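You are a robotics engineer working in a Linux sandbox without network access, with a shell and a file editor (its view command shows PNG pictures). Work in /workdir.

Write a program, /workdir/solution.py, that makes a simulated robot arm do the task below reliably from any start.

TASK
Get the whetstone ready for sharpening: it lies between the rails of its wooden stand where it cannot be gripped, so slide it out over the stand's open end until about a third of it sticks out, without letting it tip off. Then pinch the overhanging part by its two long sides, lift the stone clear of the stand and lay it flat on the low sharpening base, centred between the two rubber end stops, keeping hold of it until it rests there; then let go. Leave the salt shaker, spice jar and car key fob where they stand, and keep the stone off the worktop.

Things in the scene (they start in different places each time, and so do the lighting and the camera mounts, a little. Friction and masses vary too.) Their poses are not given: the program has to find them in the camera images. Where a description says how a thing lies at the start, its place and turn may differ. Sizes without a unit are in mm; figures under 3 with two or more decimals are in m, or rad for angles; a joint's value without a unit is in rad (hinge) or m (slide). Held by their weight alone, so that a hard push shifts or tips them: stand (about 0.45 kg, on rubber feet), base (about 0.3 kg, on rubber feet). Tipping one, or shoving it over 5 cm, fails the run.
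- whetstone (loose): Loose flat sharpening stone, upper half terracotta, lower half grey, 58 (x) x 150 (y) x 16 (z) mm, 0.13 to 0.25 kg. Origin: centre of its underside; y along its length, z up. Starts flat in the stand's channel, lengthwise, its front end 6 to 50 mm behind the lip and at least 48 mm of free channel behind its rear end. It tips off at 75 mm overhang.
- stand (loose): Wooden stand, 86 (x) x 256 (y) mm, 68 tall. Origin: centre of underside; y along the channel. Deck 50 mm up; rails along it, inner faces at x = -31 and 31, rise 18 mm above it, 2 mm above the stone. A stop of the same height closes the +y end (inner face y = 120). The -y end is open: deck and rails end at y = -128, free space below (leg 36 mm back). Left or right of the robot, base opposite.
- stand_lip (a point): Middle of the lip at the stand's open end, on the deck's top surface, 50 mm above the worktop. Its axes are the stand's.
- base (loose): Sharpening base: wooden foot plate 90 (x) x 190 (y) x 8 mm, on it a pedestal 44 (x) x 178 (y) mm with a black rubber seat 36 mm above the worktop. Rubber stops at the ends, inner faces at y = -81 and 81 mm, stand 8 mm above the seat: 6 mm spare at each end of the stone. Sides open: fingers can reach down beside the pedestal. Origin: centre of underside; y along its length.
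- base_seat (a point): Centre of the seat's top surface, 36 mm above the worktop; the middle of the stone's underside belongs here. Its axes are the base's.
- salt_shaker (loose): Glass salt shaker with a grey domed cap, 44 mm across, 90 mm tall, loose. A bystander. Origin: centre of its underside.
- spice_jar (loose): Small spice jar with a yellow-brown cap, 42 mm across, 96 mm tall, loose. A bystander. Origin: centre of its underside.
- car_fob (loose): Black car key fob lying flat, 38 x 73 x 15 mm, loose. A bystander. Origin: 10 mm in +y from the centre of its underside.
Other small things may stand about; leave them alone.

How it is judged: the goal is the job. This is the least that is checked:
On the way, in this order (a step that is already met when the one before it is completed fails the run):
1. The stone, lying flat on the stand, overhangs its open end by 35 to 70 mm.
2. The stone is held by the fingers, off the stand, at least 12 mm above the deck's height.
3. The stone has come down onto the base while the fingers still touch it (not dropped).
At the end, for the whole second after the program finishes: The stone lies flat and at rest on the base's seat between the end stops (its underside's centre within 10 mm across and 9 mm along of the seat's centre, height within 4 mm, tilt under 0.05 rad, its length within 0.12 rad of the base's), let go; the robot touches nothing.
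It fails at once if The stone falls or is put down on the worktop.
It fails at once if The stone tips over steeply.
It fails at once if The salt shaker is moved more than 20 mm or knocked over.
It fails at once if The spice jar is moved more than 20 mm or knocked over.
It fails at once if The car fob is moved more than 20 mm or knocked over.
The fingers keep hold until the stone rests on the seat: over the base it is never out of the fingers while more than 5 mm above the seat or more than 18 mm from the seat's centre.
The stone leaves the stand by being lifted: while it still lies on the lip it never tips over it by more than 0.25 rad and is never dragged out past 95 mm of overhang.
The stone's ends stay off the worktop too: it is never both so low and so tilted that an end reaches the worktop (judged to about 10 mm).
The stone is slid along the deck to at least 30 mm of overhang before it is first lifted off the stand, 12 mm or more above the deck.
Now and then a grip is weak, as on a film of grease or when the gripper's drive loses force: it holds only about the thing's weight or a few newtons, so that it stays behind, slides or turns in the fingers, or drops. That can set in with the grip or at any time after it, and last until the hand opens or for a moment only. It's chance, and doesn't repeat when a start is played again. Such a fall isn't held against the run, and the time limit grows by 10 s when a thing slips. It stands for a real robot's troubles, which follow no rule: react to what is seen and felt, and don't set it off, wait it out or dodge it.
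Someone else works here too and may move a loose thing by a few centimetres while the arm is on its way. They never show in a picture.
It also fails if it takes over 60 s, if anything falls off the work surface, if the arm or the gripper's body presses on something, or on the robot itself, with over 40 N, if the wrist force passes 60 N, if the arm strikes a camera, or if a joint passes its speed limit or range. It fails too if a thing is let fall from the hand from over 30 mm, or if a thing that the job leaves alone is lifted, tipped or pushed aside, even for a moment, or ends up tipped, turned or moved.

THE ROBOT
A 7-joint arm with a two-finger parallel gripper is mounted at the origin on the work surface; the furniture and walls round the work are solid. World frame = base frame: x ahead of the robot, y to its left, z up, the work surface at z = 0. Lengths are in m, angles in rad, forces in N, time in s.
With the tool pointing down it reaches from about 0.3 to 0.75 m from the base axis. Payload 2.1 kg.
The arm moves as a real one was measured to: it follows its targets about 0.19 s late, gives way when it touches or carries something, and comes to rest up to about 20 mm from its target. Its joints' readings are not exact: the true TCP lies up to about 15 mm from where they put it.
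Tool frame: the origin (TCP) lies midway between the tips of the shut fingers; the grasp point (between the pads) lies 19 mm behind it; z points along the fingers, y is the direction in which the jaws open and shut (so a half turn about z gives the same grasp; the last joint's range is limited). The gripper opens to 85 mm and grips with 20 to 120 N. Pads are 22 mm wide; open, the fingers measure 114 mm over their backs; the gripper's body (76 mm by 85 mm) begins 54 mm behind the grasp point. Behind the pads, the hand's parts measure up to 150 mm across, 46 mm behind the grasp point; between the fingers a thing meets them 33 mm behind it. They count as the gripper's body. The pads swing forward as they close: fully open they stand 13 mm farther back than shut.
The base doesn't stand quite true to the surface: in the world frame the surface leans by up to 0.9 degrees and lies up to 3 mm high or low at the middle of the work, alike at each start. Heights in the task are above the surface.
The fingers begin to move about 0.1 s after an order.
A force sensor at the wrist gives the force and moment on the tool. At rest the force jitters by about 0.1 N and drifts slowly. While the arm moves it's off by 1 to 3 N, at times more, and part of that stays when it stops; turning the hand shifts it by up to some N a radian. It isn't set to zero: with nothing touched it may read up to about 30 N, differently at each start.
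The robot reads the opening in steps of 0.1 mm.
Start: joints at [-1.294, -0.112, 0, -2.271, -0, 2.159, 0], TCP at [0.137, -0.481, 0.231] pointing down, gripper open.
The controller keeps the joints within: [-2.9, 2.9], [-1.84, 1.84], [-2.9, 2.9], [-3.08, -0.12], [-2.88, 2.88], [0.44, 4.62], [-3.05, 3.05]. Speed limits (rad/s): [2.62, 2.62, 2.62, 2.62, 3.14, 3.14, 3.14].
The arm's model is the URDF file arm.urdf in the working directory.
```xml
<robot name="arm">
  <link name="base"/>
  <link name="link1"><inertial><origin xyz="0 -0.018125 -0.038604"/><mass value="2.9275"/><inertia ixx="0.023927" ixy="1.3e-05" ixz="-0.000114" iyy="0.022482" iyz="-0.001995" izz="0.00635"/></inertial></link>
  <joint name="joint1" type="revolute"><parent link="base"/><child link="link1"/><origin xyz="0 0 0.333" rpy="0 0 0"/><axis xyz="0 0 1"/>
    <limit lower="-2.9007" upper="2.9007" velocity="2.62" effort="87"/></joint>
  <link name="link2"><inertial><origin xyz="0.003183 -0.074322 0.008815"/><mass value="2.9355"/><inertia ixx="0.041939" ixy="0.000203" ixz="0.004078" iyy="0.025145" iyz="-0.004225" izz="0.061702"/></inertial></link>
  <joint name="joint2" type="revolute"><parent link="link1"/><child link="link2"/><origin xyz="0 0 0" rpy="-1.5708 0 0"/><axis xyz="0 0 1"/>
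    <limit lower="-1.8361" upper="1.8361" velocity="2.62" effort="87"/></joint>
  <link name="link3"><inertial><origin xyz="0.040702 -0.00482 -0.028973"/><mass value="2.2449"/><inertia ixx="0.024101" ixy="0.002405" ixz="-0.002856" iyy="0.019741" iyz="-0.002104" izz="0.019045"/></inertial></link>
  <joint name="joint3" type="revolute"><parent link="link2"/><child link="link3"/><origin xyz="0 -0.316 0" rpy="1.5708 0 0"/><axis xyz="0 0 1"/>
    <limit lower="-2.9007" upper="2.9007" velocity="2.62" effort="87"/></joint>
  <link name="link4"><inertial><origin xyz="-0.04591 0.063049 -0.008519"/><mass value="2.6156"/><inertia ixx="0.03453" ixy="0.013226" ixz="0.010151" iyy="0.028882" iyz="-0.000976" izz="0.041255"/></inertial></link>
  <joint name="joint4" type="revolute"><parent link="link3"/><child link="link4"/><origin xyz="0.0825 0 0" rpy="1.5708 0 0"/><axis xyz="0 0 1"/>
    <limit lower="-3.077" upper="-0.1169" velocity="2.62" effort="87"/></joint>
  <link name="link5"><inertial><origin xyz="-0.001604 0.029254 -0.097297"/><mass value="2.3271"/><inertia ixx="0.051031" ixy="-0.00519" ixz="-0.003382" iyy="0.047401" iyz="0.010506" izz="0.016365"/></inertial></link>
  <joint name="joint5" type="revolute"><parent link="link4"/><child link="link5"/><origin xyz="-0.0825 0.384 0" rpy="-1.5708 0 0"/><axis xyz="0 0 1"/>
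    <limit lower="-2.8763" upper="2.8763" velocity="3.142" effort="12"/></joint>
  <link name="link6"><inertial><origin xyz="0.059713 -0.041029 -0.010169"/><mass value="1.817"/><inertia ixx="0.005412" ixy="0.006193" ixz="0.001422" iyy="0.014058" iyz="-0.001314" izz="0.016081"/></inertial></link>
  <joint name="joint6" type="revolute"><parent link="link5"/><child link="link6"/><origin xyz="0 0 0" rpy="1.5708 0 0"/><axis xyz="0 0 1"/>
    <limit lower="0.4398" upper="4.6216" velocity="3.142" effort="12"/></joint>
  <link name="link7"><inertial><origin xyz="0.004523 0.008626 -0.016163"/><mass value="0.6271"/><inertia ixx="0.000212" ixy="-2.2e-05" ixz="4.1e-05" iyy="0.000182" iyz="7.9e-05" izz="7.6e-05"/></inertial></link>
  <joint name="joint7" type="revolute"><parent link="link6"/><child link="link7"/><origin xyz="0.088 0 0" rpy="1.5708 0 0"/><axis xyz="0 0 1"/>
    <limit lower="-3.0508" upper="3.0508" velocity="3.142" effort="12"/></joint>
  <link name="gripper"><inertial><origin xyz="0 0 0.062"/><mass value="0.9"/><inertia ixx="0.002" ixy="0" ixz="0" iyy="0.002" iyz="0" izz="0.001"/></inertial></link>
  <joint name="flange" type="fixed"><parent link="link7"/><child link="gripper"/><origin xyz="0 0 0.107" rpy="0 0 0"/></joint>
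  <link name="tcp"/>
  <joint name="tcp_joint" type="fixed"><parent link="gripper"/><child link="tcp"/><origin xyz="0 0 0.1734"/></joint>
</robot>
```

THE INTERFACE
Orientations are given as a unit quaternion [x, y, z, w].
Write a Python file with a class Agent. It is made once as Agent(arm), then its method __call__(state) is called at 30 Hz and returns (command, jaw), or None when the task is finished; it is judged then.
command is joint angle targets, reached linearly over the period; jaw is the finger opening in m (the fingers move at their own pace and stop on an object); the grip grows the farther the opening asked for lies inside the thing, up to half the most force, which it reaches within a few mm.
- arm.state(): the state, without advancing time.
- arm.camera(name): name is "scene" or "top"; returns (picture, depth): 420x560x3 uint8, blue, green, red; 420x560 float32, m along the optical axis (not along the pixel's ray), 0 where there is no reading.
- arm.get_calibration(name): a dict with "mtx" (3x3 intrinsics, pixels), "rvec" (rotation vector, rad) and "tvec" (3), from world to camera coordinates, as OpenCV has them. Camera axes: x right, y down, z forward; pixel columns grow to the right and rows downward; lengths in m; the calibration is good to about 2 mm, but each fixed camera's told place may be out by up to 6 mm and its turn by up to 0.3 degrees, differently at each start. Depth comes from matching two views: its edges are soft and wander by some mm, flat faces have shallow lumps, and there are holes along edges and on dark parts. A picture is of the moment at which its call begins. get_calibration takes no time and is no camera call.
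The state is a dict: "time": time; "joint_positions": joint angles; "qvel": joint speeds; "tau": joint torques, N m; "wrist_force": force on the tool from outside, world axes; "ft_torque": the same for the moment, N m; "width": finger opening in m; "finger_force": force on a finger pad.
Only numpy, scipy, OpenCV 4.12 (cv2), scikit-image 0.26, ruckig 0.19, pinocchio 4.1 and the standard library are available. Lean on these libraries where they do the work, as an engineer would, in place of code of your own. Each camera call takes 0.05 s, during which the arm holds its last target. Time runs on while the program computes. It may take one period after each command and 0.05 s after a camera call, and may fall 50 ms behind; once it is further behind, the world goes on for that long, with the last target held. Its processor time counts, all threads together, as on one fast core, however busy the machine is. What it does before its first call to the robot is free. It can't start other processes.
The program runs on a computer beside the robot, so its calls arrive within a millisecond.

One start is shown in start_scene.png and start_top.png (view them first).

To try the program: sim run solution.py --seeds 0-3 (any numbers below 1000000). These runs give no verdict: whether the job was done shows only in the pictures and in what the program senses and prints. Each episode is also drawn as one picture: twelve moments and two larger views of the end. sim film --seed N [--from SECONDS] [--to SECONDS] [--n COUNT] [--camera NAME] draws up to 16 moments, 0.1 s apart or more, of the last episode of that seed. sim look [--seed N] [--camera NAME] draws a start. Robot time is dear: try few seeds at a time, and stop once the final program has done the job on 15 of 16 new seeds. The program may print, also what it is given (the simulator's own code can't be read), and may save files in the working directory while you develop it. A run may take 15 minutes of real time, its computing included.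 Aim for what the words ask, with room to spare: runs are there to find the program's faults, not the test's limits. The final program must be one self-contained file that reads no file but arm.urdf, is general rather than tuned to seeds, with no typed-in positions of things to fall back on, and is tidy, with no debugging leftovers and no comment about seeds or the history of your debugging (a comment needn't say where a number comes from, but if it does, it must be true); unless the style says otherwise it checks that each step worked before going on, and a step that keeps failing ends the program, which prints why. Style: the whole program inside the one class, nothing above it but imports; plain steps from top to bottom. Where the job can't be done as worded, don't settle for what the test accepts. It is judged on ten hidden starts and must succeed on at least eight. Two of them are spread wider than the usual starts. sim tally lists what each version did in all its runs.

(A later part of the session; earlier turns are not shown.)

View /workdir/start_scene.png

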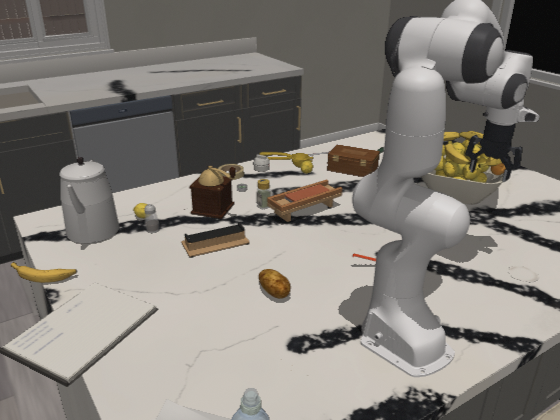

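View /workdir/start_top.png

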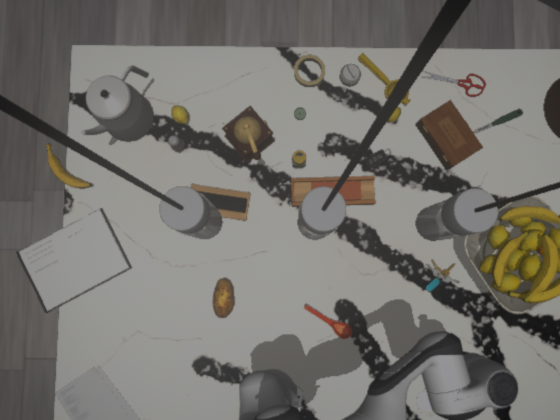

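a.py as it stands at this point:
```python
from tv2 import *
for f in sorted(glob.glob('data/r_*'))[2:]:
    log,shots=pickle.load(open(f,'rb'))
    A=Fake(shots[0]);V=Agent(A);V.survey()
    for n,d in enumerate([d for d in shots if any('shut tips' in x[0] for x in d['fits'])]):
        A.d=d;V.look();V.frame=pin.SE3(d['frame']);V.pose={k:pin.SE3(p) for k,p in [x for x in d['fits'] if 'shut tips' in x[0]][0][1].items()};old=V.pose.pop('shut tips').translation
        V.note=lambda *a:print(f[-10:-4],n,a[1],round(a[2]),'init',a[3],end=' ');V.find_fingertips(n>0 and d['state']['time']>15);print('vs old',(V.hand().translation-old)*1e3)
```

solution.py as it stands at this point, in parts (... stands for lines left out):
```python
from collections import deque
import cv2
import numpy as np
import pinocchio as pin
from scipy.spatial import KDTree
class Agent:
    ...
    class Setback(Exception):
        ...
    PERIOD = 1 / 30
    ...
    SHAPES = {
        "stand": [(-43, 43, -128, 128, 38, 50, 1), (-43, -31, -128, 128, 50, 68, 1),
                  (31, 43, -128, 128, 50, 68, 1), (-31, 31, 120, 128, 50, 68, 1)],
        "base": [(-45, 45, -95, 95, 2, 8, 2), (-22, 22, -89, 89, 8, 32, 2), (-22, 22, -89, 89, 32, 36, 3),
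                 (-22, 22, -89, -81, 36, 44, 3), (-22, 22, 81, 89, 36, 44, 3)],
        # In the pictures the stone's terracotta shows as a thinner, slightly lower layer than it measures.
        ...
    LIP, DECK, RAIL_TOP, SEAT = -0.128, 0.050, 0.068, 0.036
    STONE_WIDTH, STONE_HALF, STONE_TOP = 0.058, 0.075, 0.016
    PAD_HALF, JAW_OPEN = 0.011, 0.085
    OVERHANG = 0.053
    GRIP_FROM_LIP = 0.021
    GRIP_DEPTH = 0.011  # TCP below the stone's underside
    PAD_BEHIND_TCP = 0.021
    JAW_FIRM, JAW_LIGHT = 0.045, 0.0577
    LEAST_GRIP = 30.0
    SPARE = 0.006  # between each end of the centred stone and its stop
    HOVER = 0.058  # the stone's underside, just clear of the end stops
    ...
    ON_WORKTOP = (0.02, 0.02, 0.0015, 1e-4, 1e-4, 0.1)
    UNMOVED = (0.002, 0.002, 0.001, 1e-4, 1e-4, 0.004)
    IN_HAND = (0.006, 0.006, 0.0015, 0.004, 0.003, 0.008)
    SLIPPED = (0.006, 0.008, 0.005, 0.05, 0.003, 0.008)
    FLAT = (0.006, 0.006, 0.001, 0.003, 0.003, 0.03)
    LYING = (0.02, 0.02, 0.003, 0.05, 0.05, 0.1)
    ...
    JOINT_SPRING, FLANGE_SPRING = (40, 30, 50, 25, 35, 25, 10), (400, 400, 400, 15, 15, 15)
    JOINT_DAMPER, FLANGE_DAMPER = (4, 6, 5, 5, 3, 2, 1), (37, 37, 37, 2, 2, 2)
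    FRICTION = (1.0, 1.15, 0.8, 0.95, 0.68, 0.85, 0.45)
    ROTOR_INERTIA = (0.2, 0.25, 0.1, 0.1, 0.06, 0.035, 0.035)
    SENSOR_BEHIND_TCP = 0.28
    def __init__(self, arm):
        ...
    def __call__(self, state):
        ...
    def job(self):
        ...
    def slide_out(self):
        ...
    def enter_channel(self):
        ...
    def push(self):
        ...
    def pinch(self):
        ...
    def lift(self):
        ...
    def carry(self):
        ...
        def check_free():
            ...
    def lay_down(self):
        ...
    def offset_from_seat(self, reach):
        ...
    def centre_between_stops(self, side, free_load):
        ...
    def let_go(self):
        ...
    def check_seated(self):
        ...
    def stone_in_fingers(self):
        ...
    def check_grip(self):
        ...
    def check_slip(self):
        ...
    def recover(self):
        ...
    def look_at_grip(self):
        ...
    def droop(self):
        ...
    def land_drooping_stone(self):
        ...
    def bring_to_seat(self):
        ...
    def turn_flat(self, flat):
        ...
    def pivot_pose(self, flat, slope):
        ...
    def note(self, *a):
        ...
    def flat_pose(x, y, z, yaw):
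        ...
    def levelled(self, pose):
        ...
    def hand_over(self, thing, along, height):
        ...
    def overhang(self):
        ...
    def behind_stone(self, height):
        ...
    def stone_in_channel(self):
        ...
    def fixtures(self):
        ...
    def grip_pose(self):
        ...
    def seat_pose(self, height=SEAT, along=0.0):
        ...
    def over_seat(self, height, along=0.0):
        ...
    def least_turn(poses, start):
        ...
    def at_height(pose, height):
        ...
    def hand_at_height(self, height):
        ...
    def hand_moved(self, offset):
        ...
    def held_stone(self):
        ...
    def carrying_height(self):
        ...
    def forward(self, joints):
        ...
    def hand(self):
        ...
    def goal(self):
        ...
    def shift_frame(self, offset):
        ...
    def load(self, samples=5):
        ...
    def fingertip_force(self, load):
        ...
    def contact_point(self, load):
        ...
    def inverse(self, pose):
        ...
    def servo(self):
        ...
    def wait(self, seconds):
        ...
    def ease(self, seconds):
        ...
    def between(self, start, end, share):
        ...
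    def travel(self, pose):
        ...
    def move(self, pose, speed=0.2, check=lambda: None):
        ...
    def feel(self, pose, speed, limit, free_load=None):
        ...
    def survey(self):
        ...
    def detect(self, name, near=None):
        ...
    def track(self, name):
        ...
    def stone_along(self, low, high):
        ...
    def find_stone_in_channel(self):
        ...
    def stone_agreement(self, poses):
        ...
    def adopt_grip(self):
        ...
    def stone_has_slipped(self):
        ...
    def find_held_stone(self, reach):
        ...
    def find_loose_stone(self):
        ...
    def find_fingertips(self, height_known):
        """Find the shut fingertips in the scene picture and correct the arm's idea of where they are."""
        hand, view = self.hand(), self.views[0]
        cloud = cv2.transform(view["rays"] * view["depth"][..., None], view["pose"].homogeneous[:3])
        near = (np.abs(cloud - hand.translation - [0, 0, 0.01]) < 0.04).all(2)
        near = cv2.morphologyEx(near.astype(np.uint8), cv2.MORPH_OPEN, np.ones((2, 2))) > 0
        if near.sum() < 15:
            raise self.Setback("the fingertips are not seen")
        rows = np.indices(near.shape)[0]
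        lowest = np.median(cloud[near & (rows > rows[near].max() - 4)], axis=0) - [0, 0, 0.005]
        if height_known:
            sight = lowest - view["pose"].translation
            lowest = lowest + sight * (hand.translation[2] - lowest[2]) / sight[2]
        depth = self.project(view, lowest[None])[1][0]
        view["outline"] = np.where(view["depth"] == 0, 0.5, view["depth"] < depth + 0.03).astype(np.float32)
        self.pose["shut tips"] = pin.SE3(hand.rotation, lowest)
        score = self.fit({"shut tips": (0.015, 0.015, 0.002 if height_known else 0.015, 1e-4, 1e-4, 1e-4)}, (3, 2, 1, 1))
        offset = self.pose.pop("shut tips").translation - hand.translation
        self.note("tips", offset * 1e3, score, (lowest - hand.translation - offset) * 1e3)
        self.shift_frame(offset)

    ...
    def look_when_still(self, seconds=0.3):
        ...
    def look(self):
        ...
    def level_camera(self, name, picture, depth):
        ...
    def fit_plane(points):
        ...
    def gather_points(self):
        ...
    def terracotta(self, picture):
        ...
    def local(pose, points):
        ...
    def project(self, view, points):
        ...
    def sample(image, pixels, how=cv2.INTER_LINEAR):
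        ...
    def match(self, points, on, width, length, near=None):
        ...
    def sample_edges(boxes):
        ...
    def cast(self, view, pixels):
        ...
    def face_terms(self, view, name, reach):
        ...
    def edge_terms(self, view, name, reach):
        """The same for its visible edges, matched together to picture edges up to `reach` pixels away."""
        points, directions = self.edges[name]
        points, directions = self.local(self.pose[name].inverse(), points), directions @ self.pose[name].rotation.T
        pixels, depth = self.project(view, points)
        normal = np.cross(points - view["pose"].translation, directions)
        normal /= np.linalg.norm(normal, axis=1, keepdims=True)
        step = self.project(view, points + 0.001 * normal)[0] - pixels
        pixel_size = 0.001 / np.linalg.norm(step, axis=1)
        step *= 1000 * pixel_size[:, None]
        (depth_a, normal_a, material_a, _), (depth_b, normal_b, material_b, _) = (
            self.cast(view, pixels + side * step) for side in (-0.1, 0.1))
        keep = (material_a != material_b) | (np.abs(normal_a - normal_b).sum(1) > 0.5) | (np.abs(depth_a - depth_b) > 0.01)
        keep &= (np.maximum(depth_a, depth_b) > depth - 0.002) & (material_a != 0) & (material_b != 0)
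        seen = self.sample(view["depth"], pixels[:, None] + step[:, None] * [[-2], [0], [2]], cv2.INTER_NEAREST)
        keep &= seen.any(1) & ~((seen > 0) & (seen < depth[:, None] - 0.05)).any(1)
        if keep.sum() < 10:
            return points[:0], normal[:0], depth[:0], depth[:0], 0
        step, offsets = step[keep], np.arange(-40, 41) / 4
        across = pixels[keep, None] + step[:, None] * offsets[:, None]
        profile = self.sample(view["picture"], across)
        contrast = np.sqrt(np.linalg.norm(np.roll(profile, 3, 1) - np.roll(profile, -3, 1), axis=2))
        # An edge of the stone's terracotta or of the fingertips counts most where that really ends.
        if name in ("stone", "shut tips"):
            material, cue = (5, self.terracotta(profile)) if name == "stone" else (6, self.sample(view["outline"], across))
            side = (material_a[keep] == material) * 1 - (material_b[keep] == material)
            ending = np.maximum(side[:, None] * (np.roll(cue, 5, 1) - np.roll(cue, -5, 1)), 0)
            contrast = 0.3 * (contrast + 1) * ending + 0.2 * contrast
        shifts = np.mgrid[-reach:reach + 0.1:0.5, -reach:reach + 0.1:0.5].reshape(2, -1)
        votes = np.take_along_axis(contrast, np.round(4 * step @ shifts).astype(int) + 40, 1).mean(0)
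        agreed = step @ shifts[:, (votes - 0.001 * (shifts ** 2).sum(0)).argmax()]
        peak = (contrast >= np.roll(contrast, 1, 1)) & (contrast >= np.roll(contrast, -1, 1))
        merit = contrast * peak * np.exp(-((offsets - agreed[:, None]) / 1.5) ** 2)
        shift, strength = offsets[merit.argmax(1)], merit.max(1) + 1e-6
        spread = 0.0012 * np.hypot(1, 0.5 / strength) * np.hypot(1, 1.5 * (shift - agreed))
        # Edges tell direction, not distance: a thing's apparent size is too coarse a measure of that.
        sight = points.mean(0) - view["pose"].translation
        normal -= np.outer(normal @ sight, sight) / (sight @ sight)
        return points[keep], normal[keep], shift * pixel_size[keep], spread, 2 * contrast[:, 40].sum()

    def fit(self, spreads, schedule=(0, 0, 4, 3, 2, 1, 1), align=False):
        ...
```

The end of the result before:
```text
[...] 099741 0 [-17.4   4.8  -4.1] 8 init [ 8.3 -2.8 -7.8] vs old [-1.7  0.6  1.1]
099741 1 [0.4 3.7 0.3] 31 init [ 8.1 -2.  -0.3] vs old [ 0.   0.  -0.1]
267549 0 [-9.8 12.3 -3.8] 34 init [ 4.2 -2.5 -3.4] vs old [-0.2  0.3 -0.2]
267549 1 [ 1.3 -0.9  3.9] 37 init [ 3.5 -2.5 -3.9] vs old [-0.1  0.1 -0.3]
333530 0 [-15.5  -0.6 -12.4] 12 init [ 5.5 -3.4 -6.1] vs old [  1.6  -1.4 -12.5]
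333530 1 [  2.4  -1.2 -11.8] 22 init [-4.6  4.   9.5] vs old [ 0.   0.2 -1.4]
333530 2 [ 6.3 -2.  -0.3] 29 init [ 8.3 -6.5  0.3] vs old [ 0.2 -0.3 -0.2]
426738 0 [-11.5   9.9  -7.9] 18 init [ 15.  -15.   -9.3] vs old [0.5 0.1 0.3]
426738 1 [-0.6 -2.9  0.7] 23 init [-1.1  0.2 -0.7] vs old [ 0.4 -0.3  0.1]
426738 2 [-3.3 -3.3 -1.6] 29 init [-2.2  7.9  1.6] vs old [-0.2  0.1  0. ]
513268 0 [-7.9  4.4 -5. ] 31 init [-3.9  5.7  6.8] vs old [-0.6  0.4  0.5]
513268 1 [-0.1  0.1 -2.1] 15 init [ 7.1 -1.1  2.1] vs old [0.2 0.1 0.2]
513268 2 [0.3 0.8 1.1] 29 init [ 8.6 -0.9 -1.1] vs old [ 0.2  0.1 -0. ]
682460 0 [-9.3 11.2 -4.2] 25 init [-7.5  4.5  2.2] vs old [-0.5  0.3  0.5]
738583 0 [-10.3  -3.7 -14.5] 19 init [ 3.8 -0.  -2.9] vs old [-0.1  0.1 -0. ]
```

```bash
cd /workdir; python3 - <<'E'
exec(open('ed.py').read())
sub('''        rows = np.indices(near.shape)[0]''','''        view["outline"]''','''        rows, columns = np.nonzero(near)
        tip, pads = rows > rows.max() - 4, rows > rows.max() - 8
        depth = np.percentile(view["depth"][near][pads], 35) + 0.008
        camera, ray = view["pose"].translation, view["pose"].rotation @ view["rays"][rows.max() - 1, int(columns[tip].mean())]
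        lowest = camera + ray * ((hand.translation[2] - camera[2]) / ray[2] if height_known else depth)
''')
rep('(0.015, 0.015, 0.002 if height_known else 0.015,','(0.008, 0.008, 0.002 if height_known else 0.008,')
save()
E
python3 a.py
```

```text
362506 0 [-15.   10.8   2.7] 23 init [-5.1 -0.6 -2.3] vs old [-3.5  2.7  5.1]
368390 0 [-8.3  4.9  6.1] 37 init [-4.3  3.5  0.9] vs old [-3.2  1.5  0. ]
369767 0 [-12.6  11.7  -8.3] 12 init [-6.6 -0.4  3.8] vs old [-5.4  4.7  0.9]
371884 0 [-8.6 10.4 -4.3] 28 init [-4.2 -1.1 -1.1] vs old [-1.7  1.4 -0.9]
768536 0 [-8.8  8.3  1.8] 23 init [-8.6  5.6 -0.8] vs old [-0.2  0.3  2.8]
771081 0 [-14.8   8.1  -6.6] 14 init [-2.8 -2.6 -4.5] vs old [0.1 0.7 0.8]
772849 0 [-5.1 15.7 -2.1] 22 init [-2.5 -0.5  0.5] vs old [-0.8  0.2 -2.6]
773692 0 [-7.5  6.9 -0.6] 14 init [-6.1  0.5  2.4] vs old [-0.8  0.5 -2. ]
888119 0 [-10.5   1.  -13.4] 24 init [-8.7  4.   5.7] vs old [ 0.3 -2.9 -0.8]
966184 0 [-5.1 15.6 -6.9] 21 init [-5.9  1.8 -1.3] vs old [-0.8  1.2  1.7]
007647 0 [-8.1  9.6 -5.1] 15 init [-5.5  3.6  3.7] vs old [-1.8 -0.3  1.5]
052436 0 [-6.   4.  -7.5] 23 init [-6.3  2.   0.5] vs old [-0.3 -0.7  1. ]
462220 0 [-8.6 19.8 -9.2] 15 init [-8.7 -1.7  4.4] vs old [ 3.4 -0.5 -3.9]
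524941 0 [-11.5   3.4   6. ] 25 init [-6.4  4.4  5.5] vs old [-1.7  1.3  2.5]
524941 1 [-4.6 -1.5  0.4] 26 init [ 9.  -6.3 -0.4] vs old [ 0.5 -0.3 -0.5]
635707 0 [ -4.4   3.4 -10.4] 4 init [-6.6  1.6  6.2] vs old [-1.1  0.3  0.1]
635707 1 [10.8 -3.1 -0.1] 28 init [2.9 0.6 0.1] vs old [ 0.9 -0.4 -0.2]
703668 0 [-11.8  12.2  -2.9] 19 init [-2.9  4.1  0. ] vs old [-2.  -3.2  1.7]
703668 1 [-2.6 -2.9 -0.3] 22 init [2.3 1.8 0.3] vs old [0.2 5.1 0.7]
703668 2 [8.2 9.5 2.3] 30 init [ 3.5 -8.7 -2.3] vs old [1.5 3.2 0.4]
756381 0 [-14.7   7.6   6.3] 19 init [-5.6 -1.   2.7] vs old [-1.   0.8  1.5]
756381 1 [9.9 2.4 1.3] 17 init [ 6.  -5.8 -1.3] vs old [ 0.7 -0.4 -0.3]
957068 0 [ -4.4   3.4 -10.4] 4 init [-6.6  1.6  6.2] vs old [-1.1  0.3  0.1]
957068 1 [3.9 7.1 0.8] 23 init [ 2.4 -5.  -0.8] vs old [ 1.4 -0.6 -1.2]
041552 0 [-13.5   6.6 -11.8] 11 init [-4.2 -2.8 -1.5] vs old [-0.4 -0.3  0.8]
041552 1 [ 2.3 -2.2 -0.6] 21 init [ 5.3 -6.   0.6] vs old [ 0.6 -0.3 -0.5]
041552 2 [ 2.5 -6.8  2.1] 29 init [ 7.1  0.1 -2.1] vs old [ 0.1 -0.5 -0.7]
099741 0 [-22.3   6.6  -0.7] 4 init [-1.7 -0.8 -0.7] vs old [-6.6  2.4  4.4]
099741 1 [0.7 3.3 0. ] 30 init [ 8.2 -4.6 -0. ] vs old [ 0.4 -0.3 -0.5]
267549 0 [-9.7 11.7 -2.8] 29 init [-5.2  0.3 -0.3] vs old [-0.1 -0.2  0.8]
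267549 1 [ 2.5 -0.2  4. ] 34 init [ 4.8 -5.5 -4. ] vs old [ 1.1  0.7 -0.2]
333530 0 [-15.1  -2.3 -11.1] 0 init [-3.   3.9  1.2] vs old [  2.   -3.1 -11.2]
333530 1 [  1.2  -0.6 -10.9] 20 init [-7.  2. 10.] vs old [-1.1  0.8 -0.5]
333530 2 [ 6.3 -2.6 -0.9] 29 init [ 6.5 -5.1  0.9] vs old [ 0.3 -0.8 -0.8]
426738 0 [-12.3   9.5  -6.8] 16 init [-0.6 -1.  -1.3] vs old [-0.3 -0.3  1.4]
426738 1 [ 2.2 -2.6 -1.2] 28 init [-2.6 -0.8  1.2] vs old [ 3.2  0.1 -1.7]
426738 2 [-3.4 -3.1 -1.5] 29 init [-2.6  5.1  1.5] vs old [-0.3  0.2  0.1]
513268 0 [-9.1  5.  -4.3] 31 init [-7.   4.1  6.6] vs old [-1.8  1.1  1.2]
513268 1 [-1.2  1.8 -2.7] 26 init [ 6.4 -3.   2.7] vs old [-0.9  1.7 -0.4]
513268 2 [-1.9  1.1 -1.9] 12 init [ 9.2 -5.1  1.9] vs old [-2.   0.5 -3. ]
682460 0 [-10.2  11.7  -4.9] 27 init [-7.   1.8  3.3] vs old [-1.4  0.9 -0.2]
738583 0 [-11.2  -4.2 -13.8] 14 init [-6.4  2.3  2.7] vs old [-1.  -0.5  0.7]
```

```bash
cd /workdir; python3 - <<'E'
exec(open('ed.py').read())
rep('35) + 0.008','35) + 0.014')
rep('(0.008, 0.008, 0.002 if height_known else 0.008,','(0.012, 0.012, 0.002 if height_known else 0.012,')
save()
E
python3 a.py | awk '{print}' | sed 's/init.*vs/vs/' | head -42 | paste - - ; cp solution.py noted.py; cat solution.py
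```

```text
362506 0 [-14.5  10.5   2.3] 23 vs old [-3.   2.5  4.7]	368390 0 [-7.8  4.6  5.3] 38 vs old [-2.7  1.2 -0.7]
369767 0 [-11.5  10.6  -9.5] 22 vs old [-4.3  3.6 -0.4]	371884 0 [-8.  10.1 -5.1] 28 vs old [-1.2  1.2 -1.8]
768536 0 [-8.1  7.7  1.2] 23 vs old [ 0.4 -0.4  2.2]	771081 0 [-15.8   9.1  -9.5] 8 vs old [-0.9  1.7 -2.1]
772849 0 [-5.7 15.  -0.7] 21 vs old [-1.4 -0.5 -1.2]	773692 0 [-6.9  6.5 -0.9] 15 vs old [-0.2  0.2 -2.3]
888119 0 [ -9.5   0.7 -13.9] 31 vs old [ 1.3 -3.2 -1.4]	966184 0 [-4.8 14.9 -7.3] 24 vs old [-0.5  0.4  1.4]
007647 0 [-6.7  9.2 -6.5] 19 vs old [-0.4 -0.6  0.2]	052436 0 [-5.3  3.3 -4.5] 18 vs old [ 0.4 -1.4  4. ]
462220 0 [-6.8 17.7 -7.8] 22 vs old [ 5.1 -2.6 -2.5]	524941 0 [-10.8   2.7   5.3] 27 vs old [-1.1  0.7  1.8]
524941 1 [-4.9 -1.3  0.7] 27 vs old [ 0.2 -0.1 -0.2]	635707 0 [ -3.6   2.7 -10.8] 3 vs old [-0.3 -0.4 -0.3]
635707 1 [10.4 -3.  -0.1] 23 vs old [ 0.6 -0.3 -0.2]	703668 0 [-7.  12.8 -6.6] 19 vs old [ 2.7 -2.6 -2. ]
703668 1 [-2.6 -2.8 -0.3] 22 vs old [0.2 5.1 0.7]	703668 2 [ 7.5 10.1  1.7] 30 vs old [ 0.8  3.8 -0.2]
756381 0 [-14.1   7.4   5.7] 17 vs old [-0.5  0.6  1. ]	756381 1 [12.4  3.9 -0.1] 8 vs old [ 3.2  1.1 -1.7]
957068 0 [ -3.6   2.7 -10.8] 3 vs old [-0.3 -0.4 -0.3]	957068 1 [3.7 7.2 1.8] 17 vs old [ 1.1 -0.5 -0.3]
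041552 0 [-13.1   6.4 -12.4] 11 vs old [ 0.  -0.5  0.3]	041552 1 [ 1.3 -1.8 -0.2] 19 vs old [-0.4  0.1 -0.2]
041552 2 [ 2.5 -6.6  1.9] 31 vs old [ 0.  -0.3 -0.9]	099741 0 [-22.    6.5  -1.1] 4 vs old [-6.3  2.2  4.1]
099741 1 [0.4 3.5 0.2] 30 vs old [ 0.1 -0.1 -0.3]	267549 0 [-9.9 12.2 -3.5] 34 vs old [-0.3  0.2  0.1]
267549 1 [ 1.8 -0.2  3.8] 36 vs old [ 0.4  0.8 -0.4]	333530 0 [-13.7  -1.7 -12.4] 8 vs old [  3.3  -2.6 -12.5]
333530 1 [  2.3  -1.4 -10.6] 25 vs old [-0.1  0.  -0.2]	333530 2 [ 6.3 -2.1 -0.3] 29 vs old [ 0.3 -0.4 -0.2]
426738 0 [-12.1   9.   -7.6] 16 vs old [-0.2 -0.8  0.6]	426738 1 [-0.8 -3.   0.9] 21 vs old [ 0.3 -0.3  0.4]
426738 2 [-3.3 -3.3 -1.5] 29 vs old [-0.2  0.1  0.1]	513268 0 [-8.   4.3 -5.1] 31 vs old [-0.6  0.4  0.3]
513268 1 [-1.5  1.9 -2.6] 26 vs old [-1.1  1.8 -0.3]	513268 2 [-2.4  1.4 -1.6] 13 vs old [-2.4  0.8 -2.7]
682460 0 [-9.1 11.  -4.6] 25 vs old [-0.3  0.1  0.1]	738583 0 [-10.4  -3.7 -14.3] 19 vs old [-0.3  0.1  0.2]
from collections import deque

import cv2
import numpy as np
import pinocchio as pin
from scipy.spatial import KDTree


class Agent:
    """Slides the whetstone out over the stand's lip, picks it up there and lays it on the base.

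    The steps are generators: every `yield` is one control period. Poses are in the worktop frame,
    which is the scene camera's idea of the world, levelled so that the worktop is z = 0.
    """

    class Setback(Exception):
        """A step did not work."""

    PERIOD = 1 / 30

    # Boxes (x0, x1, y0, y1, z0, z1, material) in mm, in each thing's frame. Material 0 only hides things.
    SHAPES = {
        "stand": [(-43, 43, -128, 128, 38, 50, 1), (-43, -31, -128, 128, 50, 68, 1),
                  (31, 43, -128, 128, 50, 68, 1), (-31, 31, 120, 128, 50, 68, 1)],
        "base": [(-45, 45, -95, 95, 2, 8, 2), (-22, 22, -89, 89, 8, 32, 2), (-22, 22, -89, 89, 32, 36, 3),
                 (-22, 22, -89, -81, 36, 44, 3), (-22, 22, 81, 89, 36, 44, 3)],
        # In the pictures the stone's terracotta shows as a thinner, slightly lower layer than it measures.
        "stone": [(-29, 29, -75, 75, 0, 11.5, 4), (-29, 29, -75, 75, 11.5, 14.5, 5)],
        "shut tips": [(-11, 11, -7.5, 7.5, -28, -3, 6), (-14, 14, -11, 11, -60, -28, 0)],
        "fingers": [(-15, 15, -42, -27, -45, 0, 0), (-15, 15, 27, 42, -45, 0, 0), (-22, 22, -65, 65, -150, -45, 0)],
    }
    LIP, DECK, RAIL_TOP, SEAT = -0.128, 0.050, 0.068, 0.036
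    STONE_WIDTH, STONE_HALF, STONE_TOP = 0.058, 0.075, 0.016
    PAD_HALF, JAW_OPEN = 0.011, 0.085
    OVERHANG = 0.053
    GRIP_FROM_LIP = 0.021
    GRIP_DEPTH = 0.011  # TCP below the stone's underside
    PAD_BEHIND_TCP = 0.021
    JAW_FIRM, JAW_LIGHT = 0.045, 0.0577
    LEAST_GRIP = 30.0
    SPARE = 0.006  # between each end of the centred stone and its stop
    HOVER = 0.058  # the stone's underside, just clear of the end stops

    # How far a guessed pose may be off: x, y, z, roll, pitch, yaw in the thing's frame.
    ON_WORKTOP = (0.02, 0.02, 0.0015, 1e-4, 1e-4, 0.1)
    UNMOVED = (0.002, 0.002, 0.001, 1e-4, 1e-4, 0.004)
    IN_HAND = (0.006, 0.006, 0.0015, 0.004, 0.003, 0.008)
    SLIPPED = (0.006, 0.008, 0.005, 0.05, 0.003, 0.008)
    FLAT = (0.006, 0.006, 0.001, 0.003, 0.003, 0.03)
    LYING = (0.02, 0.02, 0.003, 0.05, 0.05, 0.1)

    # The arm's servo, identified from its joint torques: springs and dampers at the joints and the flange.
    JOINT_SPRING, FLANGE_SPRING = (40, 30, 50, 25, 35, 25, 10), (400, 400, 400, 15, 15, 15)
    JOINT_DAMPER, FLANGE_DAMPER = (4, 6, 5, 5, 3, 2, 1), (37, 37, 37, 2, 2, 2)
    FRICTION = (1.0, 1.15, 0.8, 0.95, 0.68, 0.85, 0.45)
    ROTOR_INERTIA = (0.2, 0.25, 0.1, 0.1, 0.06, 0.035, 0.035)
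    SENSOR_BEHIND_TCP = 0.28

    def __init__(self, arm):
        cv2.setNumThreads(1)
        self.model = pin.buildModelFromUrdf("arm.urdf")
        self.data = self.model.createData()
        self.tcp, self.flange = self.model.getFrameId("tcp"), self.model.getFrameId("gripper")
        self.boxes = {name: np.array(boxes) * ([0.001] * 6 + [1]) for name, boxes in self.SHAPES.items()}
        self.edges = {name: self.sample_edges(boxes) for name, boxes in self.boxes.items()}
        self.cameras, self.pose = {}, {}
        self.arm = arm
        self.state = arm.state()
        self.joints = np.array(self.state["joint_positions"])
        self.recent_joints = deque([self.joints] * 5, maxlen=5)
        self.recent_loads = deque(maxlen=5)
        self.integral = np.zeros(7)
        self.jaw = self.JAW_OPEN
        self.grip = None  # the stone's pose in the hand, while it is held
        self.pick_place = None  # the hand's pose at the pinch, until the stone is carried off
        self.steps = self.job()

    def __call__(self, state):
        self.state = state
        self.recent_loads.append(np.r_[state["wrist_force"], state["ft_torque"]])
        try:
            next(self.steps)
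        except StopIteration:
            return None
        except self.Setback as reason:
            print(f"Giving up: {reason}.")
            return None
        return self.servo(), self.jaw

    # ---------------------------------------------------------------- the job

    def job(self):
        self.survey()
        yield from self.slide_out()
        for attempt in range(5):
            try:
                if attempt:
                    yield from self.recover()
                if self.grip is None:
                    yield from self.pinch()
                    yield from self.lift()
                yield from self.carry()
                yield from self.lay_down()
                yield from self.let_go()
                yield from self.check_seated()
                print("The stone lies on the base.")
                return
            except self.Setback as reason:
                print(f"Setback: {reason}.")
        raise self.Setback("the stone could not be laid on the base in five tries")

    def slide_out(self):
        """Put the shut fingertips in the channel behind the stone and push it out over the lip."""
        for _ in range(4):
            self.jaw = 0.0
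            yield from self.travel(self.behind_stone(0.22))
            yield from self.move(self.behind_stone(0.115))
            yield from self.look_when_still()
            self.find_stone_in_channel()
            self.find_fingertips(height_known=False)
            if (yield from self.enter_channel()):
                yield from self.push()
            else:
                print("The fingertips missed the channel.")
            yield from self.move(self.hand_at_height(0.1))
            if self.overhang() > 0:
                yield from self.move(self.hand_over(self.pose["stand"], self.LIP - self.GRIP_FROM_LIP, 0.1), 0.25)
                self.jaw = self.JAW_OPEN
                yield from self.look_when_still()
                self.find_stone_in_channel()
                if self.overhang() > self.OVERHANG - 0.01:
                    return
        raise self.Setback("the stone could not be slid out over the lip")

    def enter_channel(self):
        """Feel down for the deck, which also tells how high the fingertips really are."""
        yield from self.move(self.behind_stone(0.08))
        yield from self.wait(0.15)
        touched = yield from self.feel(self.behind_stone(self.DECK - 0.012), 0.022, 2.5)
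        error = self.DECK - self.pose["stand"].actInv(self.hand()).translation[2]
        self.note("deck", touched, error * 1e3)
        if not touched or error < -0.01:
            return False
        self.shift_frame([0, 0, error])
        yield from self.move(self.behind_stone(self.DECK + 0.006))
        yield from self.wait(0.15)
        return True

    def push(self):
        stand, end = self.pose["stand"], self.LIP - self.OVERHANG + 2 * self.STONE_HALF + self.PAD_HALF
        if (yield from self.feel(self.hand_over(stand, end, self.DECK + 0.006), 0.05, 5.0)):
            print("The stone jammed in the channel.")
        yield from self.wait(0.1)
        reached = stand.actInv(self.hand()).translation[1]
        self.pose["stone"] = stand * self.flat_pose(0, reached - self.PAD_HALF - self.STONE_HALF, self.DECK, 0)
        self.note("pushed", self.overhang() * 1e3)
        yield from self.move(self.hand_over(stand, reached + 0.006, self.DECK + 0.009))

    def pinch(self):
        """Come down round the stone with open fingers and shut them on its long sides."""
        if self.stone_in_channel() and self.overhang() < self.OVERHANG - 0.015:
            yield from self.slide_out()
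        target = self.grip_pose()
        self.jaw = self.JAW_OPEN
        if np.linalg.norm(self.goal().translation[:2] - target.translation[:2]) > 0.01:
            yield from self.move(self.at_height(target, self.goal().translation[2]))
        yield from self.move(self.at_height(target, target.translation[2] + 0.033))
        yield from self.wait(0.1)
        if (yield from self.feel(target, 0.035, 3.5)):
            raise self.Setback("a finger came down on something")
        yield from self.wait(0.15)
        before, across = self.load(), target.rotation[:, 1]
        for self.jaw in [*np.linspace(0.072, 0.054, 18), *[self.JAW_FIRM] * 10]:
            yield
            # Give way to the finger that touches first, and to the pads as they swing forward.
            force = (self.load(2) - before)[:3]
            force = across * (force @ across - np.clip(force @ across, -0.5, 0.5)) + [0, 0, max(force[2] - 4, 0)]
            target = self.flat_pose(*0.00015 * force.clip(-4, 4), 0) * target
            self.joints = self.inverse(target)
        self.adopt_grip()
        self.pick_place = self.goal()
        self.note("grip", self.state["width"], self.state["finger_force"], self.load() - before, self.grip)
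        self.check_grip()

    def lift(self):
        """Lift just clear of the rails and see that the whole stone has come along."""
        yield from self.move(self.hand_moved([0, 0, 0.022]), 0.035, self.check_grip)
        yield from self.look_when_still(0.15)
        self.check_slip()
        self.track("base")

    def carry(self):
        height = self.carrying_height()
        self.note("carry", height)
        rise = height - self.held_stone().translation[2]
        yield from self.move(self.hand_moved([0, 0, rise]), 0.2, self.check_grip)
        self.pick_place, before, axis = None, self.load(), self.hand().rotation[:, 2]

        def check_free():
            self.check_grip()
            change, tilt = self.load(3) - before, np.linalg.norm(self.hand().rotation[:, 2] - axis)
            if np.linalg.norm(change[3:]) > 0.45 + 2 * tilt or change[2] > 5 + 4 * tilt:
                raise self.Setback("the stone has struck something")

        yield from self.move(self.over_seat(height), 0.22, check_free)
        yield from self.move(self.over_seat(self.HOVER), 0.2, check_free)

    def lay_down(self):
        """Line the stone up over the seat by sight, lower it between the stops and centre it there by touch."""
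        aim = 0.0
        for _ in range(5):
            yield from self.look_when_still()
            off = self.offset_from_seat(6)
            self.note("over base", self.pose["base"].actInv(self.held_stone()))
            if np.hypot(off[0], off[1] - aim) > 0.015:
                yield from self.move(self.over_seat(self.HOVER, aim))
                continue
            yield from self.move(self.over_seat(self.HOVER - 0.006, aim))
            yield from self.wait(0.2)
            before = self.load()
            touched = yield from self.feel(self.over_seat(self.SEAT - 0.01, aim), 0.014, 3.0)
            yield from self.wait(0.1)
            side = np.sign(self.pose["base"].actInv(self.contact_point(self.load(3) - before))[1])
            self.look()
            off = self.offset_from_seat(2)
            self.note("touchdown", touched, side, off * 1e3)
            if touched and abs(off[0]) < 0.006 and abs(off[1]) < 0.015:
                if (yield from self.centre_between_stops(side, before)):
                    return
                # It came down on that stop, so it is 7 mm or more off: aim away by what the camera fails to see.
                aim = np.clip(off[1] - side * max(0.007, side * off[1]), -0.008, 0.008)
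            print("The stone did not come down between the stops.")
            yield from self.move(self.hand_moved([0, 0, 0.014]))
            yield from self.move(self.over_seat(self.HOVER, aim))
        raise self.Setback("the stone does not go between the stops")

    def offset_from_seat(self, reach):
        self.check_slip()
        self.find_held_stone(reach)
        self.track("base")
        return self.pose["base"].actInv(self.held_stone()).translation - [0, 0, self.SEAT]

    def centre_between_stops(self, side, free_load):
        """Feel for the stop at one end, back off from it and set the stone down; says whether a stop was there."""
        along = side * self.pose["base"].rotation[:, 1]
        yield from self.move(self.hand_moved([0, 0, 0.0025]))
        yield from self.wait(0.3)
        p0 = self.hand().translation
        if not (yield from self.feel(self.hand_moved(along * (2 * self.SPARE + 0.002)), 0.012, 0.8, free_load)):
            return False
        self.note("stop at", (self.hand().translation - p0) @ along * 1e3)
        yield from self.move(self.hand_moved(-along * self.SPARE))
        yield from self.wait(0.2)
        yield from self.feel(self.hand_moved([0, 0, -0.008]), 0.012, 3.0)
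        if self.pose["base"].actInv(self.held_stone()).translation[2] > self.SEAT + 0.003:
            # Perhaps only one end is down: in a light grip the stone turns until all of it is.
            self.jaw = self.JAW_LIGHT
            yield from self.wait(0.3)
< truncated lines 280-787 >
....morphologyEx(near.astype(np.uint8), cv2.MORPH_OPEN, np.ones((2, 2))) > 0
        if near.sum() < 15:
            raise self.Setback("the fingertips are not seen")
        rows, columns = np.nonzero(near)
        tip, pads = rows > rows.max() - 4, rows > rows.max() - 8
        depth = np.percentile(view["depth"][near][pads], 35) + 0.014
        camera, ray = view["pose"].translation, view["pose"].rotation @ view["rays"][rows.max() - 1, int(columns[tip].mean())]
        lowest = camera + ray * ((hand.translation[2] - camera[2]) / ray[2] if height_known else depth)
        view["outline"] = np.where(view["depth"] == 0, 0.5, view["depth"] < depth + 0.03).astype(np.float32)
        self.pose["shut tips"] = pin.SE3(hand.rotation, lowest)
        score = self.fit({"shut tips": (0.012, 0.012, 0.002 if height_known else 0.012, 1e-4, 1e-4, 1e-4)}, (3, 2, 1, 1))
        offset = self.pose.pop("shut tips").translation - hand.translation
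        self.note("tips", offset * 1e3, score, (lowest - hand.translation - offset) * 1e3)
        self.shift_frame(offset)

    # ---------------------------------------------------------------- pictures

    def look_when_still(self, seconds=0.3):
        yield from self.wait(seconds)
        self.look()

    def look(self):
        self.views = []
        for name in ("scene", "top"):
            pictures, depths = map(np.array, zip(*[self.arm.camera(name) for _ in range(2)]))
            picture = pictures.mean(0, dtype=np.float32)
            depth = depths.sum(0) / np.maximum((depths > 0).sum(0), 1).astype(np.float32)
            if name not in self.cameras:
                self.cameras[name] = self.level_camera(name, picture, depth)
            self.views.append(dict(self.cameras[name], picture=picture / self.cameras[name]["white"], depth=depth))
        self.state = self.arm.state()
        self.gather_points()

    def level_camera(self, name, picture, depth):
        """A camera's pose over the worktop plane as it measures it, and the worktop's colour as its white."""
        calibration = self.arm.get_calibration(name)
        lens = np.array(calibration["mtx"])
        pose = pin.SE3(cv2.Rodrigues(np.array(calibration["rvec"]))[0], np.ravel(calibration["tvec"])).inverse()
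        v, u = np.indices(depth.shape)
        rays = (np.dstack([u, v, np.ones_like(u)]) @ np.linalg.inv(lens).T).astype(np.float32)
        points, middle = self.local(pose.inverse(), rays * depth[..., None]), np.array([0.5, 0, 0])
        near = (np.abs(points - middle) < [0.25, 0.45, 0.025]).all(-1)
        plane = self.fit_plane(points[near] - middle)
        turn = pin.exp3(np.array([plane[1], -plane[0], 0]))
        worktop = pin.SE3(turn, middle + [0, 0, plane[2]] - turn @ middle)
        white = np.percentile(picture[near], 70, axis=0).astype(np.float32)
        return dict(name=name, lens=lens, rays=rays, pose=worktop.actInv(pose), worktop=worktop, white=white)

    @staticmethod
    def fit_plane(points):
        """a, b and c of the plane z = a x + b y + c that most of the points lie in."""
        terms, flat = points * [1, 1, 0] + [0, 0, 1], np.ones(len(points), bool)
        for band in (0.012, 0.008, 0.006, 0.006):
            plane = np.linalg.lstsq(terms[flat], points[flat, 2], rcond=None)[0]
            flat = np.abs(terms @ plane - points[:, 2]) < band
        return plane

    def gather_points(self):
        """Both cameras' points low over the work area, with their colours."""
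        points, colours = [], []
        for view in self.views:
            cloud = cv2.transform(view["rays"] * view["depth"][..., None], view["pose"].homogeneous[:3])
            keep = cv2.inRange(cloud, (0.05, -0.75, -0.015), (0.95, 0.75, 0.3)) > 0
            # Right beside something much nearer, readings float in mid-air.
            nearest = cv2.erode(np.where(view["depth"] > 0, view["depth"], np.float32(9)), np.ones((5, 5)))
            keep &= view["depth"] < nearest + 0.15
            points.append(cloud[keep])
            colours.append(view["picture"][keep])
        self.points, self.colours = np.vstack(points), np.vstack(colours)
        self.hsv = cv2.cvtColor(self.colours[None], cv2.COLOR_BGR2HSV)[0]

    def terracotta(self, picture):
        """How much like the stone's top each pixel is, from 0 to 1."""
        hsv = cv2.cvtColor(picture, cv2.COLOR_BGR2HSV)
        like = np.clip((self.stone_hue + 7 - hsv[..., 0]) / 4, 0, 1) * np.clip(10 * hsv[..., 1] - 1.6, 0, 1)
        return (like * (hsv[..., 2] > 0.12)).astype(np.float32)

    @staticmethod
    def local(pose, points):
        return (points - pose.translation) @ pose.rotation

    def project(self, view, points):
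        local = self.local(view["pose"], points)
        return (local @ view["lens"].T)[:, :2] / local[:, 2:], local[:, 2]

    @staticmethod
    def sample(image, pixels, how=cv2.INTER_LINEAR):
        return cv2.remap(image, pixels.astype(np.float32), None, how)

    def match(self, points, on, width, length, near=None):
        """The rectangle within reach that best covers the points that are `on` the thing and avoids the others."""
        cell = 0.005
        if near is None:
            low, shape, yaws = np.array([0.05, -0.75]), (180, 300), np.arange(-18, 18) * np.pi / 36
        else:
            low, shape = near.translation[:2] - 45 * cell, (90, 90)
            yaws = pin.rpy.matrixToRpy(near.rotation)[2] + np.arange(-6, 7) * 0.07
        cells = np.floor((points[:, :2] - low) / cell + 0.5).astype(int)
        keep = ((cells >= 0) & (cells < shape)).all(1)
        index, total = np.ravel_multi_index(cells[keep].T, shape), np.prod(shape)
        pro, contra = 4 * np.bincount(index, on[keep], total), np.bincount(index, ~on[keep], total)
        plan = (pro - contra) / np.maximum(pro + contra, 1)
        plan = plan.reshape(shape).astype(np.float32)
        places = np.dstack(np.indices(shape)) * cell + low
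        reachable = (np.linalg.norm(places, axis=2) < 0.8).astype(np.uint8)
        half = int(np.hypot(width, length) / 2 / cell) + 5
        x, y = np.mgrid[-half:half + 1, -half:half + 1] * cell
        results = []
        for yaw in yaws:
            across, along = x * np.cos(yaw) + y * np.sin(yaw), y * np.cos(yaw) - x * np.sin(yaw)
            outside = np.maximum(np.abs(across) - width / 2, np.abs(along) - length / 2)
            inside = np.clip(0.5 - outside / cell, 0, 1).astype(np.float32)
            rim = (np.abs(outside - 0.015) < 0.01).astype(np.float32)
            score = (cv2.filter2D(plan, -1, inside, borderType=cv2.BORDER_CONSTANT)
                     - cv2.filter2D(np.maximum(plan, 0), -1, rim, borderType=cv2.BORDER_CONSTANT))
            _, best, _, (column, row) = cv2.minMaxLoc(score, reachable)
            results.append((best / inside.sum(), self.flat_pose(*places[row, column], 0, yaw)))
        return max(results, key=lambda result: result[0])

    # ---------------------------------------------------------------- fitting the box models to the pictures

    @staticmethod
    def sample_edges(boxes):
        """Points every 5 mm along the boxes' edges, and the edges' directions there."""
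        points, directions = [], []
        for box in boxes[boxes[:, 6] > 0]:
            span = box[:6].reshape(3, 2)
            for axis in range(3):
                along = np.linspace(*span[axis], int(np.ptp(span[axis]) / 0.005) + 2)[1:-1]
                points += [np.roll([s, a, b], axis) for s in along for a in span[axis - 2] for b in span[axis - 1]]
                directions += [np.eye(3)[axis]] * 4 * len(along)
        return np.array(points), np.array(directions)

    def cast(self, view, pixels):
        """Depth, face normal and material of the modelled surface seen at each pixel, and the pixel's ray."""
        rays = np.c_[pixels, np.ones(len(pixels))] @ (view["pose"].rotation @ np.linalg.inv(view["lens"])).T
        depth, normal, material = np.full(len(rays), 9.0), np.zeros((len(rays), 3)), np.full(len(rays), -1)
        for name, pose in self.pose.items():
            origin, slowness = pose.actInv(view["pose"].translation), 1 / (pose.rotation.T @ rays.T + 1e-12)
            for box in self.boxes[name]:
                a, b = (box[0:6:2] - origin)[:, None] * slowness, (box[1:6:2] - origin)[:, None] * slowness
                entry = np.minimum(a, b)
                near = entry.max(0)
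                hit = (near < np.maximum(a, b).min(0)) & (near < depth)
                depth[hit], material[hit], normal[hit] = near[hit], box[6], pose.rotation.T[entry[:, hit].argmax(0)]
        return depth, normal, material, rays

    def face_terms(self, view, name, reach):
        """Points on a thing's faces, their normals, the measured shifts along these and their spreads; and a score."""
        outline = self.project(view, self.local(self.pose[name].inverse(), self.edges[name][0]))[0]
        low, high = np.clip([outline.min(0) - 2, outline.max(0) + 3], 0, np.array(view["depth"].shape[::-1]) - 1).astype(int)
        grid = np.mgrid[low[0]:high[0] + 1:2, low[1]:high[1] + 1:2]
        pixels = grid.reshape(2, -1).T
        depth, normal, material, rays = self.cast(view, pixels)
        error = view["depth"][pixels[:, 1], pixels[:, 0]] - depth
        own = np.isin(material, self.boxes[name][:, 6]) & (material > 0)
        score = 2 * (np.abs(error[own]) < 0.01).sum() - 4 * (error[own] > 0.025).sum()
        # Measured depth is smeared across steps, and its lumps do not average out below a few mm.
        steps = cv2.morphologyEx(depth.reshape(grid.shape[1:]), cv2.MORPH_GRADIENT, np.ones((3, 3))).ravel()
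        keep = own & (steps < 0.04) & (np.abs(error) < reach)
        slope, error = (normal * rays).sum(1)[keep], error[keep]
        spread = 0.002 * np.sqrt(keep.sum() + 4) * np.maximum(np.abs(slope), 0.5) * np.hypot(1, error / 0.012)
        return view["pose"].translation + rays[keep] * depth[keep, None], normal[keep], error * slope, spread, score

    def edge_terms(self, view, name, reach):
        """The same for its visible edges, matched together to picture edges up to `reach` pixels away."""
        points, directions = self.edges[name]
        points, directions = self.local(self.pose[name].inverse(), points), directions @ self.pose[name].rotation.T
        pixels, depth = self.project(view, points)
        normal = np.cross(points - view["pose"].translation, directions)
        normal /= np.linalg.norm(normal, axis=1, keepdims=True)
        step = self.project(view, points + 0.001 * normal)[0] - pixels
        pixel_size = 0.001 / np.linalg.norm(step, axis=1)
        step *= 1000 * pixel_size[:, None]
        (depth_a, normal_a, material_a, _), (depth_b, normal_b, material_b, _) = (
            self.cast(view, pixels + side * step) for side in (-0.1, 0.1))
        keep = (material_a != material_b) | (np.abs(normal_a - normal_b).sum(1) > 0.5) | (np.abs(depth_a - depth_b) > 0.01)
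        keep &= (np.maximum(depth_a, depth_b) > depth - 0.002) & (material_a != 0) & (material_b != 0)
        seen = self.sample(view["depth"], pixels[:, None] + step[:, None] * [[-2], [0], [2]], cv2.INTER_NEAREST)
        keep &= seen.any(1) & ~((seen > 0) & (seen < depth[:, None] - 0.05)).any(1)
        if keep.sum() < 10:
            return points[:0], normal[:0], depth[:0], depth[:0], 0
        step, offsets = step[keep], np.arange(-40, 41) / 4
        across = pixels[keep, None] + step[:, None] * offsets[:, None]
        profile = self.sample(view["picture"], across)
        contrast = np.sqrt(np.linalg.norm(np.roll(profile, 3, 1) - np.roll(profile, -3, 1), axis=2))
        # An edge of the stone's terracotta or of the fingertips counts most where that really ends.
        if name in ("stone", "shut tips"):
            material, cue = (5, self.terracotta(profile)) if name == "stone" else (6, self.sample(view["outline"], across))
            side = (material_a[keep] == material) * 1 - (material_b[keep] == material)
            ending = np.maximum(side[:, None] * (np.roll(cue, 5, 1) - np.roll(cue, -5, 1)), 0)
            contrast = 0.3 * (contrast + 1) * ending + 0.2 * contrast
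        shifts = np.mgrid[-reach:reach + 0.1:0.5, -reach:reach + 0.1:0.5].reshape(2, -1)
        votes = np.take_along_axis(contrast, np.round(4 * step @ shifts).astype(int) + 40, 1).mean(0)
        agreed = step @ shifts[:, (votes - 0.001 * (shifts ** 2).sum(0)).argmax()]
        peak = (contrast >= np.roll(contrast, 1, 1)) & (contrast >= np.roll(contrast, -1, 1))
        merit = contrast * peak * np.exp(-((offsets - agreed[:, None]) / 1.5) ** 2)
        shift, strength = offsets[merit.argmax(1)], merit.max(1) + 1e-6
        spread = 0.0012 * np.hypot(1, 0.5 / strength) * np.hypot(1, 1.5 * (shift - agreed))
        # Edges tell direction, not distance: a thing's apparent size is too coarse a measure of that.
        sight = points.mean(0) - view["pose"].translation
        normal -= np.outer(normal @ sight, sight) / (sight @ sight)
        return points[keep], normal[keep], shift * pixel_size[keep], spread, 2 * contrast[:, 40].sum()

    def fit(self, spreads, schedule=(0, 0, 4, 3, 2, 1, 1), align=False):
        """Refine the named things' poses by Gauss-Newton steps, and with `align` the top camera's place too.

        `schedule` gives each step's reach for edges (0: depth only). Returns how well the pictures agree.
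        """
        start = {name: self.pose[name] for name in spreads}
        prior = np.concatenate([*spreads.values(), [0.008 if align else 1e-5] * 2, [1e-5]]) ** -2.0
        drift = np.zeros(3)
        for reach in schedule:
            moved = [pin.log6(start[name].actInv(self.pose[name])).vector for name in spreads]
            matrix, vector, score = np.diag(prior), -prior * np.concatenate(moved + [drift]), 0
            for i, name in enumerate(spreads):
                pose = self.pose[name]
                for view in self.views:
                    terms = [self.face_terms(view, name, 0.02 if reach > 0 else 0.04)]
                    if reach:
                        terms.append(self.edge_terms(view, name, reach))
                    for points, normal, shift, spread, agreement in terms:
                        rows = np.zeros((len(points), len(prior)))
                        rows[:, 6 * i:6 * i + 3] = normal @ pose.rotation
                        rows[:, 6 * i + 3:6 * i + 6] = np.cross(points - pose.translation, normal) @ pose.rotation
                        rows[:, -3:] = -normal * (view["name"] == "top")
                        matrix += rows.T @ (rows / spread[:, None] ** 2)
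                        vector += rows.T @ (shift / spread ** 2)
                        score += agreement
            change = np.linalg.solve(matrix, vector)
            for i, name in enumerate(spreads):
                self.pose[name] = self.pose[name] * pin.exp6(change[6 * i:6 * i + 6])
            drift += change[-3:]
            self.cameras["top"]["pose"].translation += change[-3:]
        return score
```

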